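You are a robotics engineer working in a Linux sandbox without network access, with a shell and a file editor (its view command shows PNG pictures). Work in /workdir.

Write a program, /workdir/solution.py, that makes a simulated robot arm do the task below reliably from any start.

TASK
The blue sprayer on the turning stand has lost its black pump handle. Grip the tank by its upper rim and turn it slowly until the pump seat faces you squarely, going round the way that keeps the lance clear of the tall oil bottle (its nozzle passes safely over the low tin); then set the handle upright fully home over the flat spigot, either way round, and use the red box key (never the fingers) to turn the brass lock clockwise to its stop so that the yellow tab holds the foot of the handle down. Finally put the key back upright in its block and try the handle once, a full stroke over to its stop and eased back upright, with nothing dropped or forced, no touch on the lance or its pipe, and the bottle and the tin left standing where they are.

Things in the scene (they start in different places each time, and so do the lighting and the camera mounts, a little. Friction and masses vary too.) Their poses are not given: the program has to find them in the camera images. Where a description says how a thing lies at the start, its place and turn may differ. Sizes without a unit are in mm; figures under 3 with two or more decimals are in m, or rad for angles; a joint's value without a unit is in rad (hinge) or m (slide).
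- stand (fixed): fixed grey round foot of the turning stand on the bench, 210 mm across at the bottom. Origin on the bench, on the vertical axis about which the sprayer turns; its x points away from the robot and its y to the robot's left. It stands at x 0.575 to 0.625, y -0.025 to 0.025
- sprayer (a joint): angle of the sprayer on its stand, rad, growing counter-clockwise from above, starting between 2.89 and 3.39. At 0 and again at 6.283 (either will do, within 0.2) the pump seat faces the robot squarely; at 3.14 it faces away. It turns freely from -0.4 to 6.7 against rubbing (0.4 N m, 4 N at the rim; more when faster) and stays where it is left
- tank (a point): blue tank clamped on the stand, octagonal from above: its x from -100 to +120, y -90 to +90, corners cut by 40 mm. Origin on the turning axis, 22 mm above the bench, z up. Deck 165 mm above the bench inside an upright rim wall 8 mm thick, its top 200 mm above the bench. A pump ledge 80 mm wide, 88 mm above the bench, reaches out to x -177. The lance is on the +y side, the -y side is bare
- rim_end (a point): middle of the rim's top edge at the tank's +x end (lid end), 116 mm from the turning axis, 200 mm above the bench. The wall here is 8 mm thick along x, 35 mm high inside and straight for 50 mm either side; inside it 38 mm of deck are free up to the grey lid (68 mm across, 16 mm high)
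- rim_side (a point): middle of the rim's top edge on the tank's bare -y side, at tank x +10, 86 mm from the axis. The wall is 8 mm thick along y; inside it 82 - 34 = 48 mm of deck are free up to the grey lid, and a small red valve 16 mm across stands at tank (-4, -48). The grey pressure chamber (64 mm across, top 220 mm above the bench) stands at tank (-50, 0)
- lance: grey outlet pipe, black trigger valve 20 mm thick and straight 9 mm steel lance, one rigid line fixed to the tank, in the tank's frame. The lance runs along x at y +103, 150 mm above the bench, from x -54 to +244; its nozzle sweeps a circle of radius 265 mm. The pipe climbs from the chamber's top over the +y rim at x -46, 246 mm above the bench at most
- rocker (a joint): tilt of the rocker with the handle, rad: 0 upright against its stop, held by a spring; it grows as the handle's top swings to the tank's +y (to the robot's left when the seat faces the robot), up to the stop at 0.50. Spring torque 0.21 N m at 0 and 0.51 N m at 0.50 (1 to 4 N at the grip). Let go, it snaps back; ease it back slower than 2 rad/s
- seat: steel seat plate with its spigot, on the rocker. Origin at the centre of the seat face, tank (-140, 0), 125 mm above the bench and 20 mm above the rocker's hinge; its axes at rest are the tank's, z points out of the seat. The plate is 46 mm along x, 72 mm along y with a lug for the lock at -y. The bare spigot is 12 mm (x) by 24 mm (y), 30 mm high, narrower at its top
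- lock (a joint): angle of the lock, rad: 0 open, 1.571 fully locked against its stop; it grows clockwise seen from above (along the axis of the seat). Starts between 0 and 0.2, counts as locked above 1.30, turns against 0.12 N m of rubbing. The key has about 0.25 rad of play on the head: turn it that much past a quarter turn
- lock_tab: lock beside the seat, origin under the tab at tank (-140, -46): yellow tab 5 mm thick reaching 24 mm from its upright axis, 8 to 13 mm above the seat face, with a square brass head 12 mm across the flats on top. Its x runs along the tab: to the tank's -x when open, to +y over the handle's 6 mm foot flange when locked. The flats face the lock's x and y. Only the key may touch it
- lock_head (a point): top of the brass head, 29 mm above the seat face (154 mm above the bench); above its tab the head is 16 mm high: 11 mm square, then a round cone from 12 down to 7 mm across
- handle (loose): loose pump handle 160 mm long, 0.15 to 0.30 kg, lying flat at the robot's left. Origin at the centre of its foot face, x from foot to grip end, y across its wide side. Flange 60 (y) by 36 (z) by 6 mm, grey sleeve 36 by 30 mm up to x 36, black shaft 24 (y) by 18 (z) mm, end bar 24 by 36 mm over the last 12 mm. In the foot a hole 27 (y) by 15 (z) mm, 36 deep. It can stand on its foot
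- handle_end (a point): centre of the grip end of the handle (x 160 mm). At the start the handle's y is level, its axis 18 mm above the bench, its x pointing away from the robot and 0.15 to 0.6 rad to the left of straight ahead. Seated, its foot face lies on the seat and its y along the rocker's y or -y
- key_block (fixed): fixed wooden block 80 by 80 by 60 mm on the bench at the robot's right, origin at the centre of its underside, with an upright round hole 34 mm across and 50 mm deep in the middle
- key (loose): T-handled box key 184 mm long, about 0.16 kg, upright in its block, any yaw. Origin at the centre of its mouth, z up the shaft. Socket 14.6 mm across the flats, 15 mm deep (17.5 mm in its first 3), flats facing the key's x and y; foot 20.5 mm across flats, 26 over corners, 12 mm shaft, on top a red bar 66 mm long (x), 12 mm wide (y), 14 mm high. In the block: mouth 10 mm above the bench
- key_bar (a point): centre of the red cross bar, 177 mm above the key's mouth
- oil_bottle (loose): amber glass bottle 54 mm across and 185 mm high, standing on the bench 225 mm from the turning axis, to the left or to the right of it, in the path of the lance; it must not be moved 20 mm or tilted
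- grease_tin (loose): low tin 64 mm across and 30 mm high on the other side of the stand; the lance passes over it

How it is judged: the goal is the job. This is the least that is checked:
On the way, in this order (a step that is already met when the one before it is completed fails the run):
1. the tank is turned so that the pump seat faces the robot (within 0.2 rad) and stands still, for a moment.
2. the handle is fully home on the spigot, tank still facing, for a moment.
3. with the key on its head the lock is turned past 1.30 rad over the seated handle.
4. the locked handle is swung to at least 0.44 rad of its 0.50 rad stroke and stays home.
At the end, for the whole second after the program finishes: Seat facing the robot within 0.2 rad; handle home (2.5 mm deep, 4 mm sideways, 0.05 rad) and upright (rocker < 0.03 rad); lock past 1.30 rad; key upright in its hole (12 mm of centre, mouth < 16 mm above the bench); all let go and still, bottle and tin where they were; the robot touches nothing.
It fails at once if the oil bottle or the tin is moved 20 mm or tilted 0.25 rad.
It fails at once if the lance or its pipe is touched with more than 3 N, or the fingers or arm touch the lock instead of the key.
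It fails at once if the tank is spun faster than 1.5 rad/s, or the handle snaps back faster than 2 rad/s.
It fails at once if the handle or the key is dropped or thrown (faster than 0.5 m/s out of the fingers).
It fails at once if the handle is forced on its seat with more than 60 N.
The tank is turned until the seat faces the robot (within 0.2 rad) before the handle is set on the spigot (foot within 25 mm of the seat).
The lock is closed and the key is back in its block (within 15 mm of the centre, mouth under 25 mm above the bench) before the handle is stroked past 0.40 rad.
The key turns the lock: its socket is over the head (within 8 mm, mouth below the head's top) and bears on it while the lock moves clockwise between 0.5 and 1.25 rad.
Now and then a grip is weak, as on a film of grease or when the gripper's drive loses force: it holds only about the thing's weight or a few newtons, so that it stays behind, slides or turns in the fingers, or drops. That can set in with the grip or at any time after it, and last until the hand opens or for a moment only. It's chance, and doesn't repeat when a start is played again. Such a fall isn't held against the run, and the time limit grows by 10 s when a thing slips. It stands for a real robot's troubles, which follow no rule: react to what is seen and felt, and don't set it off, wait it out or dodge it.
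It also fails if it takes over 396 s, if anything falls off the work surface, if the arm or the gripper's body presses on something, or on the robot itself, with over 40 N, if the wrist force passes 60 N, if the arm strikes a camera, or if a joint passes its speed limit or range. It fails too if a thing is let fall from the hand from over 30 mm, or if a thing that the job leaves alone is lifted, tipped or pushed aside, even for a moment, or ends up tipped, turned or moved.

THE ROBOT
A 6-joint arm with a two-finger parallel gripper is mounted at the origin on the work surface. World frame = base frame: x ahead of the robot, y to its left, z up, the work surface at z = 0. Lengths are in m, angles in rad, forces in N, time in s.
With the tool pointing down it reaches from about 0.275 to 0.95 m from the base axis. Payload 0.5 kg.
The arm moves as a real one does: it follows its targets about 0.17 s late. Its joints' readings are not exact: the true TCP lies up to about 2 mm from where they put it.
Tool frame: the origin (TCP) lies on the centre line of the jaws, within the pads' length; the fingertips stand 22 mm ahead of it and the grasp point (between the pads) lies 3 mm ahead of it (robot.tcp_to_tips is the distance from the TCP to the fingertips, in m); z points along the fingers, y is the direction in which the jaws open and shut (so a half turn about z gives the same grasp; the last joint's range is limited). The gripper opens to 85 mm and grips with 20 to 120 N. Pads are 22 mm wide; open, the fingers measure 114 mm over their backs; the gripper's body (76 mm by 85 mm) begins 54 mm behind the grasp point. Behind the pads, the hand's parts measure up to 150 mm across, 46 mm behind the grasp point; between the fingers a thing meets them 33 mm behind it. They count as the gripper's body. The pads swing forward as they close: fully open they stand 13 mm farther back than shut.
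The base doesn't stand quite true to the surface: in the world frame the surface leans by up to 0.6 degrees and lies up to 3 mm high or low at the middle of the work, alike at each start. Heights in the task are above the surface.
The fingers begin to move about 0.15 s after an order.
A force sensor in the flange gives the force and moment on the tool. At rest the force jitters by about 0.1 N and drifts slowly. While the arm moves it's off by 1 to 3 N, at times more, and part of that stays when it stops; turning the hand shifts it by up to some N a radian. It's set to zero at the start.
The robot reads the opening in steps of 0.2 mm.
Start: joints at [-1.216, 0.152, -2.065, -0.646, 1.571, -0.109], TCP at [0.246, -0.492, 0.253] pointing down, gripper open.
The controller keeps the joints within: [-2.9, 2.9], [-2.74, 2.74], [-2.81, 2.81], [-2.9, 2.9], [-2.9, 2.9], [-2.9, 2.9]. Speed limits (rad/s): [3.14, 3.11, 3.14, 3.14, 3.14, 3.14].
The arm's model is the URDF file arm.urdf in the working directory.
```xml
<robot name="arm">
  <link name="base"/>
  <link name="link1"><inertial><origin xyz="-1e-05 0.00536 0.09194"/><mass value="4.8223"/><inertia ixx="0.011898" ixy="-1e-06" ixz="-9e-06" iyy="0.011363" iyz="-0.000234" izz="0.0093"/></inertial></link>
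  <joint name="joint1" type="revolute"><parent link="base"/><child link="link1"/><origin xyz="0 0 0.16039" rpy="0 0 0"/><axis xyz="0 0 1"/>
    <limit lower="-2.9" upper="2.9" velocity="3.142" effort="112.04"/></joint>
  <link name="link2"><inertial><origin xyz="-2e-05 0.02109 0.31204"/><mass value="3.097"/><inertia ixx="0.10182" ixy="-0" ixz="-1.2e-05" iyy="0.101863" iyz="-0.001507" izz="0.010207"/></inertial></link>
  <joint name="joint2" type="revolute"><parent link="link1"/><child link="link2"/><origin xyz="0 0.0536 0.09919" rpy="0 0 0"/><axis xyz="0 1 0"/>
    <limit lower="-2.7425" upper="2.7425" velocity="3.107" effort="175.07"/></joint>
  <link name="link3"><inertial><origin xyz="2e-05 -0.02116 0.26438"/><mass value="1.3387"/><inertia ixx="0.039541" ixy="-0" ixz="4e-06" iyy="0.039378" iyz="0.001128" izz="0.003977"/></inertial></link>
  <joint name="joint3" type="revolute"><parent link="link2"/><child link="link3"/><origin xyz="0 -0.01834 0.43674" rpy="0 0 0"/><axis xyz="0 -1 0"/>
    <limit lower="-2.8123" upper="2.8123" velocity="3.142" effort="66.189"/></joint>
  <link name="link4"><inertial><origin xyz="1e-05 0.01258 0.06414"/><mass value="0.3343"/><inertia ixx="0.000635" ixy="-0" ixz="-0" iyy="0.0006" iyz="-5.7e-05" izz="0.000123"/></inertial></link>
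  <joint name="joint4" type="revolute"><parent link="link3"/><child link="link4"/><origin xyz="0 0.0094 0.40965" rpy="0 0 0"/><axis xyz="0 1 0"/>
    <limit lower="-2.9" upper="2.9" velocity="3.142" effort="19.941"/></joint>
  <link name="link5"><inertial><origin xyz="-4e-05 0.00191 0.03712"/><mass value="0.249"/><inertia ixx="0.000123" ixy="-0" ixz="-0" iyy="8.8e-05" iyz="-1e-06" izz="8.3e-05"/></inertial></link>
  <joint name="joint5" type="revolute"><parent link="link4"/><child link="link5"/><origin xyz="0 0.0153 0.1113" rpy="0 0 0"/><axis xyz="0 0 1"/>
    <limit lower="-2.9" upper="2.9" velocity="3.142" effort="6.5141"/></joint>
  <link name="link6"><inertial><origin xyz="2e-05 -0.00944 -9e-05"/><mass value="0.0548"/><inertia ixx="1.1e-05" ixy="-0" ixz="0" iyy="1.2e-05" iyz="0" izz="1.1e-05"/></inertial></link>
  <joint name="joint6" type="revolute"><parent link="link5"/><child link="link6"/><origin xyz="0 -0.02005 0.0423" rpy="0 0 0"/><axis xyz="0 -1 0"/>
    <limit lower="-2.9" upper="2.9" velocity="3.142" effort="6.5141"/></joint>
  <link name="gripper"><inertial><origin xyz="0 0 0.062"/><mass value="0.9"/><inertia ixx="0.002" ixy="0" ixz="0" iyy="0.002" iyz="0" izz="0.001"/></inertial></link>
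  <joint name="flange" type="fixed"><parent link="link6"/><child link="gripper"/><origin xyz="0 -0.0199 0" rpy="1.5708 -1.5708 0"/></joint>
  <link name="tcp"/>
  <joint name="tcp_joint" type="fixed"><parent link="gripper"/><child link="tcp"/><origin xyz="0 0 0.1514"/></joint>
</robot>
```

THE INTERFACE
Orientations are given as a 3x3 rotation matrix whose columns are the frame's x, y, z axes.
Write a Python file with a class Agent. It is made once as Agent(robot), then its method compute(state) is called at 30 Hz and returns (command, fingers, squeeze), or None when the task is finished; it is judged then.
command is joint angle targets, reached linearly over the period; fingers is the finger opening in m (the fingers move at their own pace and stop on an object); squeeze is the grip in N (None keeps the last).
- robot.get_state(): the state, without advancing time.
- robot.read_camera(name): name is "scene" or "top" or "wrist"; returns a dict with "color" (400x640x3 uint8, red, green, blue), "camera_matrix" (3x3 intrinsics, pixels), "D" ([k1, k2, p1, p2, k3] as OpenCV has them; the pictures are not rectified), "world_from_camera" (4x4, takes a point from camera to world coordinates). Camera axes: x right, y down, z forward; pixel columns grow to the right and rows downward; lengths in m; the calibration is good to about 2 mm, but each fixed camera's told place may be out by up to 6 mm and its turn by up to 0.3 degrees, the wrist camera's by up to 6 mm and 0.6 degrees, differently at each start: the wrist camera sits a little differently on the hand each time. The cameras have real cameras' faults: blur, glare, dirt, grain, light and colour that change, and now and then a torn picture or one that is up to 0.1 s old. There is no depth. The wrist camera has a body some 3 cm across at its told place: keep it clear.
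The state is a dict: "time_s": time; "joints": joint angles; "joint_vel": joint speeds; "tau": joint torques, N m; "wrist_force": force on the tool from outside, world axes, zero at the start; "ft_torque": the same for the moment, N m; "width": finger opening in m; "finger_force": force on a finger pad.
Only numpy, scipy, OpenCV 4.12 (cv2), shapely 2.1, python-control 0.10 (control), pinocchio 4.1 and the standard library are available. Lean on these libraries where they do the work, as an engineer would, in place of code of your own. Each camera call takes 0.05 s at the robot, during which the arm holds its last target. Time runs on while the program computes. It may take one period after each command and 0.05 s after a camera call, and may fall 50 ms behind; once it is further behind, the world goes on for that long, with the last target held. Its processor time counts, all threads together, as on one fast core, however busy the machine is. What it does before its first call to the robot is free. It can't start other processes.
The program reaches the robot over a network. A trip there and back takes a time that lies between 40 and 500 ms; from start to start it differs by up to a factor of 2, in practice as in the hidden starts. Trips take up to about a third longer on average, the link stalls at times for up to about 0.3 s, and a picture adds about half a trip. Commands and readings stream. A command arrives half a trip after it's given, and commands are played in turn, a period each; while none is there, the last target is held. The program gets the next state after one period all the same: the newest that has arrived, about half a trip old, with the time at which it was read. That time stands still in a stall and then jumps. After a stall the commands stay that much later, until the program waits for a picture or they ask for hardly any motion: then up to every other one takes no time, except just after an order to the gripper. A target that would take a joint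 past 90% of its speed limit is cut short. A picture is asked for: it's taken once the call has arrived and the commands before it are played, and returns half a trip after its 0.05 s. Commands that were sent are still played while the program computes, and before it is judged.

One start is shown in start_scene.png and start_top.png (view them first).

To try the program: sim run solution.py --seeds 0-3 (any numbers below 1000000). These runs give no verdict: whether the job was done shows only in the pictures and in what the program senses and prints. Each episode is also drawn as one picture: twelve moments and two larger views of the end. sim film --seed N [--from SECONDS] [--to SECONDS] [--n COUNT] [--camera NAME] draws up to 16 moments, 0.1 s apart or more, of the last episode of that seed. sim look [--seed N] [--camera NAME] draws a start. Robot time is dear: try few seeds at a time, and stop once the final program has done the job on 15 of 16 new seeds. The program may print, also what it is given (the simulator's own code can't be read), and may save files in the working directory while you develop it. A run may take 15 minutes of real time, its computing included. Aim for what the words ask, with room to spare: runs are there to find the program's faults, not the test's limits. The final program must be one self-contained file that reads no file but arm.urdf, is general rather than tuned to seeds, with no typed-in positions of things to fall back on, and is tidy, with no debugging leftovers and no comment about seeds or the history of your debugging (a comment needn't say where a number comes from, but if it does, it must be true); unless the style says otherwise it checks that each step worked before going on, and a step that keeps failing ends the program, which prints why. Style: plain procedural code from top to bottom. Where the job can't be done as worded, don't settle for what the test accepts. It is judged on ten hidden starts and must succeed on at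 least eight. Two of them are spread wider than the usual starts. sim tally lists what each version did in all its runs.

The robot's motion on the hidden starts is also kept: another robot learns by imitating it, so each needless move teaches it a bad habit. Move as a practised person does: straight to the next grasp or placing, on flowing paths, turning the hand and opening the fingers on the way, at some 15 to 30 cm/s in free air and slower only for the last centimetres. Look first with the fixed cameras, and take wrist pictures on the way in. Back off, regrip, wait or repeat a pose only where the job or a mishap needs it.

```bash
cd /workdir; ls -la; sim --help; cat arm.urdf | head -50; nproc; python -V
```

View /workdir/start_scene.png

View /workdir/start_top.png

```text
total 848
drwxr-xr-x  3 agent agent   4096 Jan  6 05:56 .
drwxr-xr-x 23 root  root    4096 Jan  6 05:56 ..
-rw-r--r--  1 agent agent   3036 Jan  1  1970 arm.urdf
drwxr-xr-x  2 agent agent   4096 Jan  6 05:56 pics
-rw-r--r--  1 agent agent 564966 Jan  1  1970 start_scene.png
-rw-r--r--  1 agent agent 286356 Jan  1  1970 start_top.png
usage: sim [-h] {run,look,film,tally} ...

positional arguments:
  {run,look,film,tally}

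options:
  -h, --help            show this help message and exit
<robot name="arm">
  <link name="base"/>
  <link name="link1"><inertial><origin xyz="-1e-05 0.00536 0.09194"/><mass value="4.8223"/><inertia ixx="0.011898" ixy="-1e-06" ixz="-9e-06" iyy="0.011363" iyz="-0.000234" izz="0.0093"/></inertial></link>
  <joint name="joint1" type="revolute"><parent link="base"/><child link="link1"/><origin xyz="0 0 0.16039" rpy="0 0 0"/><axis xyz="0 0 1"/>
    <limit lower="-2.9" upper="2.9" velocity="3.142" effort="112.04"/></joint>
  <link name="link2"><inertial><origin xyz="-2e-05 0.02109 0.31204"/><mass value="3.097"/><inertia ixx="0.10182" ixy="-0" ixz="-1.2e-05" iyy="0.101863" iyz="-0.001507" izz="0.010207"/></inertial></link>
  <joint name="joint2" type="revolute"><parent link="link1"/><child link="link2"/><origin xyz="0 0.0536 0.09919" rpy="0 0 0"/><axis xyz="0 1 0"/>
    <limit lower="-2.7425" upper="2.7425" velocity="3.107" effort="175.07"/></joint>
  <link name="link3"><inertial><origin xyz="2e-05 -0.02116 0.26438"/><mass value="1.3387"/><inertia ixx="0.039541" ixy="-0" ixz="4e-06" iyy="0.039378" iyz="0.001128" izz="0.003977"/></inertial></link>
  <joint name="joint3" type="revolute"><parent link="link2"/><child link="link3"/><origin xyz="0 -0.01834 0.43674" rpy="0 0 0"/><axis xyz="0 -1 0"/>
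    <limit lower="-2.8123" upper="2.8123" velocity="3.142" effort="66.189"/></joint>
  <link name="link4"><inertial><origin xyz="1e-05 0.01258 0.06414"/><mass value="0.3343"/><inertia ixx="0.000635" ixy="-0" ixz="-0" iyy="0.0006" iyz="-5.7e-05" izz="0.000123"/></inertial></link>
  <joint name="joint4" type="revolute"><parent link="link3"/><child link="link4"/><origin xyz="0 0.0094 0.40965" rpy="0 0 0"/><axis xyz="0 1 0"/>
    <limit lower="-2.9" upper="2.9" velocity="3.142" effort="19.941"/></joint>
  <link name="link5"><inertial><origin xyz="-4e-05 0.00191 0.03712"/><mass value="0.249"/><inertia ixx="0.000123" ixy="-0" ixz="-0" iyy="8.8e-05" iyz="-1e-06" izz="8.3e-05"/></inertial></link>
  <joint name="joint5" type="revolute"><parent link="link4"/><child link="link5"/><origin xyz="0 0.0153 0.1113" rpy="0 0 0"/><axis xyz="0 0 1"/>
    <limit lower="-2.9" upper="2.9" velocity="3.142" effort="6.5141"/></joint>
  <link name="link6"><inertial><origin xyz="2e-05 -0.00944 -9e-05"/><mass value="0.0548"/><inertia ixx="1.1e-05" ixy="-0" ixz="0" iyy="1.2e-05" iyz="0" izz="1.1e-05"/></inertial></link>
  <joint name="joint6" type="revolute"><parent link="link5"/><child link="link6"/><origin xyz="0 -0.02005 0.0423" rpy="0 0 0"/><axis xyz="0 -1 0"/>
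    <limit lower="-2.9" upper="2.9" velocity="3.142" effort="6.5141"/></joint>
  <link name="gripper"><inertial><origin xyz="0 0 0.062"/><mass value="0.9"/><inertia ixx="0.002" ixy="0" ixz="0" iyy="0.002" iyz="0" izz="0.001"/></inertial></link>
  <joint name="flange" type="fixed"><parent link="link6"/><child link="gripper"/><origin xyz="0 -0.0199 0" rpy="1.5708 -1.5708 0"/></joint>
  <link name="tcp"/>
  <joint name="tcp_joint" type="fixed"><parent link="gripper"/><child link="tcp"/><origin xyz="0 0 0.1514"/></joint>
</robot>4
Python 3.13.15
```

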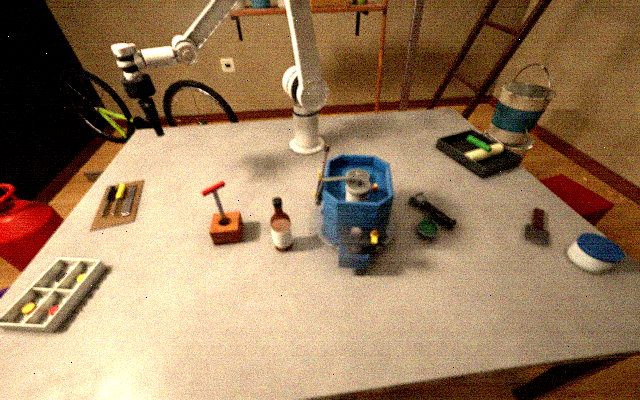

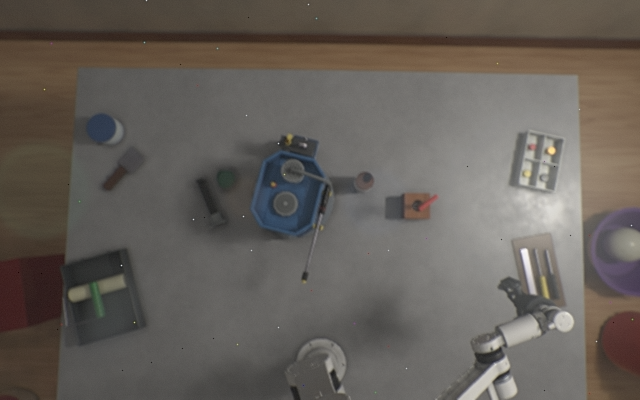

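```bash
cd /workdir; sim run --help; sim look --help; sim film --help; sim tally; ls pics; python -c "import matplotlib; print(matplotlib.__version__)"; python -c "import mujoco"; pip list 2>/dev/null
```

```bash
cd /workdir; sim look --seed 1 --camera wrist; sim look --seed 1; ls pics
```

```text
usage: sim run [-h] [--seeds SEEDS] [--film] program

positional arguments:
  program

options:
  -h, --help     show this help message and exit
  --seeds SEEDS
  --film
usage: sim look [-h] [--seed SEED] [--camera CAMERA]

options:
  -h, --help       show this help message and exit
  --seed SEED
  --camera CAMERA
usage: sim film [-h] [--seed SEED] [--from START] [--to STOP] [--n N]
                [--camera CAMERA]

options:
  -h, --help       show this help message and exit
  --seed SEED
  --from START
  --to STOP
  --n N
  --camera CAMERA
no runs yet
3.11.2
```

```text
picture: /workdir/pics/look_1.png
picture: /workdir/pics/look_2.png
look_1.png
look_2.png
```

View /workdir/pics/look_1.png

View /workdir/pics/look_2.png

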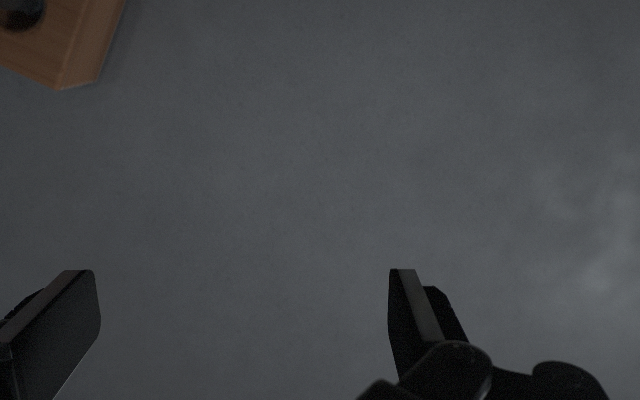

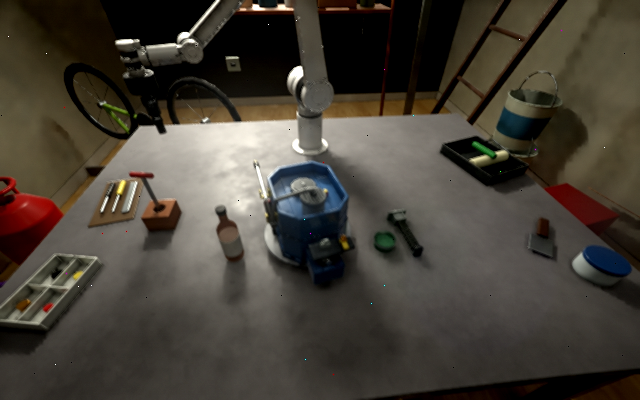

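```bash
cd /workdir; mkdir -p data dev; cat > dev/probe0.py <<'E'
import numpy as np, pickle, time, os
class Agent:
    def __init__(s, robot):
        s.r=robot
        print([a for a in dir(robot) if not a.startswith('_')], robot.tcp_to_tips)
    def compute(s, st):
        out={'state':st,'pics':[]}
        for n in ['top','scene','wrist','top','scene','top','scene']:
            t=s.r.get_state()['time_s']
            p=s.r.read_camera(n); p['name']=n; out['pics'].append(p)
            print(n,t,s.r.get_state()['time_s'])
        print(st)
        pickle.dump(out,open('/workdir/data/p0_%d.pkl'%int(time.time()*1000),'wb'))
        return None
E
time sim run dev/probe0.py --seeds 0-1; ls data
```

```text
seed 0: ran (6.04 s)
  peaks (forces smoothed over 0.04 s; joint_speed as a share of its limit): {'wrist_N': 0.09, 'joint_speed': 0.0}
  printed:
    ['Unreachable', 'get_state', 'read_camera', 'tcp_to_tips'] 0.022
    top 0.0 0.4417
    scene 0.4417 1.0583
    wrist 1.0583 1.725
    top 1.725 2.4833
    scene 2.4833 3.1667
    top 3.1667 3.825
    scene 3.825 4.5417
    {'time_s': 0.0, 'joints': array([-1.21620675,  0.15214385, -2.06584105, -0.64534766,  1.57080764,
           -0.10922611]), 'joint_vel': array([ 0.00070906, -0.00040874, -0.00092434, -0.00179486, -0.00177559,
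            0.00045934]), 'tau': array([-6.43597370e-02, -1.29806025e+01,  1.25479255e+01, -2.03747650e+00,
           -1.28510866e-02,  2.16318454e-03]), 'wrist_force': array([0., 0., 0.]), 'ft_torque': array([-5.37591137e-05, -7.56407904e-04,  4.57559008e-04]), 'finger_force': 0.0, 'width': 0.085456}
seed 1: ran (5.48 s)
  peaks (forces smoothed over 0.04 s; joint_speed as a share of its limit): {'wrist_N': 0.09, 'joint_speed': 0.0}
  printed:
    ['Unreachable', 'get_state', 'read_camera', 'tcp_to_tips'] 0.022
    top 0.0 0.3917
    scene 0.3917 0.9417
    wrist 0.9417 1.575
    top 1.575 2.175
    scene 2.175 2.8583
    top 2.8583 3.4333
    scene 3.4333 4.0
    {'time_s': 0.0, 'joints': array([-1.2161945 ,  0.15215508, -2.06585814, -0.64535986,  1.5708111 ,
           -0.1091937 ]), 'joint_vel': array([-0.00014734,  0.00019496, -0.00074168, -0.00133098,  0.00060752,
            0.00153993]), 'tau': array([-6.31850210e-02, -1.29877060e+01,  1.25506066e+01, -2.03667202e+00,
           -6.86499567e-03,  5.04091726e-03]), 'wrist_force': array([0., 0., 0.]), 'ft_torque': array([0.0087672 , 0.00584446, 0.00330358]), 'finger_force': 0.0, 'width': 0.085456}
2 run
p0_1799215058022.pkl
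p0_1799215061192.pkl

real	0m17.162s
user	0m0.042s
sys	0m0.016s
```

```bash
cd /workdir; sed -i 's/^            print(n,t.*$//; s/^        print(st)//; s/^        print(\[a.*//' dev/probe0.py;  sed -i "s/\['top','scene','wrist','top','scene','top','scene'\]/['top','scene','wrist','top','scene']/" dev/probe0.py; sim run dev/probe0.py --seeds 2-11 | grep seed; ls data
cat > dev/kin.py <<'E'
import numpy as np, pinocchio as pin
M=pin.buildModelFromUrdf('/workdir/arm.urdf'); Dt=M.createData(); F=M.getFrameId('tcp')
def fk(q):
    pin.framesForwardKinematics(M,Dt,np.asarray(q,float)); return Dt.oMf[F].homogeneous.copy()
E
cd dev; python -c "
import pickle,glob,numpy as np
from kin import *
np.set_printoptions(precision=4,suppress=True,linewidth=150)
for i,f in enumerate(sorted(glob.glob('../data/p0*'))):
    d=pickle.load(open(f,'rb'))
    T=fk(d['state']['joints'])
    if i==0: print(T)
    for p in d['pics'][:3]:
        if i<3:
            print(p['name'],p.keys());print(p['camera_matrix'][[0,1,0,1],[0,1,2,2]],p['D']);print(p['world_from_camera'] if p['name']!='wrist' else np.linalg.inv(T)@p['world_from_camera'])
"
```

```text
seed 2: ran (4.63 s)
seed 3: ran (3.7 s)
seed 4: ran (4.41 s)
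seed 5: ran (5.08 s)
seed 6: ran (4.01 s)
seed 7: ran (3.9 s)
seed 8: ran (4.77 s)
seed 9: ran (3.65 s)
seed 10: ran (4.46 s)
seed 11: ran (3.63 s)
p0_1799215058022.pkl
p0_1799215061192.pkl
p0_1799215088351.pkl
p0_1799215089093.pkl
p0_1799215089763.pkl
p0_1799215089862.pkl
p0_1799215104620.pkl
p0_1799215105306.pkl
p0_1799215106724.pkl
p0_1799215107099.pkl
p0_1799215117310.pkl
p0_1799215118523.pkl
[[ 0.4473 -0.8944 -0.0006  0.2459]
 [-0.8944 -0.4473  0.0017 -0.4914]
 [-0.0018 -0.0002 -1.      0.2526]
 [ 0.      0.      0.      1.    ]]
top dict_keys(['color', 'camera_matrix', 'D', 'world_from_camera', 'name'])
[391.97 391.51 324.31 203.04] [-0.0529  0.0582  0.0001  0.0002 -0.0191]
[[-0.0201 -0.9952  0.0956  0.409 ]
 [-0.9998  0.0203  0.0013 -0.0207]
 [-0.0032 -0.0956 -0.9954  1.296 ]
 [ 0.      0.      0.      1.    ]]
scene dict_keys(['color', 'camera_matrix', 'D', 'world_from_camera', 'name'])
[274.5926 274.5926 319.5    199.5   ] [-0.0091  0.0116  0.      0.      0.    ]
[[ 0.1021  0.6649 -0.7399  1.093 ]
 [ 0.9947 -0.0615  0.082  -0.0742]
 [ 0.009  -0.7444 -0.6676  0.6499]
 [ 0.      0.      0.      1.    ]]
wrist dict_keys(['color', 'camera_matrix', 'D', 'world_from_camera', 'name'])
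[489.59 489.59 316.41 177.19] [0. 0. 0. 0. 0.]
[[-0.0004 -0.9593 -0.2823  0.073 ]
 [ 1.     -0.0007  0.0012  0.0183]
 [-0.0013 -0.2823  0.9593 -0.1205]
 [ 0.      0.      0.      1.    ]]
top dict_keys(['color', 'camera_matrix', 'D', 'world_from_camera', 'name'])
[391.97 391.51 324.31 203.04] [-0.0529  0.0582  0.0001  0.0002 -0.0191]
[[-0.0074 -0.9963  0.0859  0.4266]
 [-1.      0.0072 -0.0021 -0.0312]
 [ 0.0015 -0.0859 -0.9963  1.2751]
 [ 0.      0.      0.      1.    ]]
scene dict_keys(['color', 'camera_matrix', 'D', 'world_from_camera', 'name'])
[274.5926 274.5926 319.5    199.5   ] [-0.0091  0.0116  0.      0.      0.    ]
[[ 0.0512  0.692  -0.7201  1.09  ]
 [ 0.9987 -0.0305  0.0416 -0.0528]
 [ 0.0068 -0.7212 -0.6926  0.6882]
 [ 0.      0.      0.      1.    ]]
wrist dict_keys(['color', 'camera_matrix', 'D', 'world_from_camera', 'name'])
[489.59 489.59 316.41 177.19] [0. 0. 0. 0. 0.]
[[-0.0004 -0.9593 -0.2823  0.073 ]
 [ 1.     -0.0007  0.0011  0.0183]
 [-0.0013 -0.2823  0.9593 -0.1205]
 [ 0.      0.      0.      1.    ]]
top dict_keys(['color', 'camera_matrix', 'D', 'world_from_camera', 'name'])
[391.97 391.51 324.31 203.04] [-0.0529  0.0582  0.0001  0.0002 -0.0191]
[[ 0.0235 -0.9979  0.0609  0.4334]
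 [-0.9997 -0.0229  0.0106 -0.0205]
 [-0.0092 -0.0611 -0.9981  1.3024]
 [ 0.      0.      0.      1.    ]]
scene dict_keys(['color', 'camera_matrix', 'D', 'world_from_camera', 'name'])
[274.5926 274.5926 319.5    199.5   ] [-0.0091  0.0116  0.      0.      0.    ]
[[ 0.0567  0.6846 -0.7267  1.1086]
 [ 0.9984 -0.0426  0.0378 -0.0621]
 [-0.0051 -0.7277 -0.6859  0.6754]
 [ 0.      0.      0.      1.    ]]
wrist dict_keys(['color', 'camera_matrix', 'D', 'world_from_camera', 'name'])
[489.59 489.59 316.41 177.19] [0. 0. 0. 0. 0.]
[[-0.0004 -0.9593 -0.2823  0.0731]
 [ 1.     -0.0007  0.0012  0.0183]
 [-0.0013 -0.2823  0.9593 -0.1206]
 [ 0.      0.      0.      1.    ]]
```

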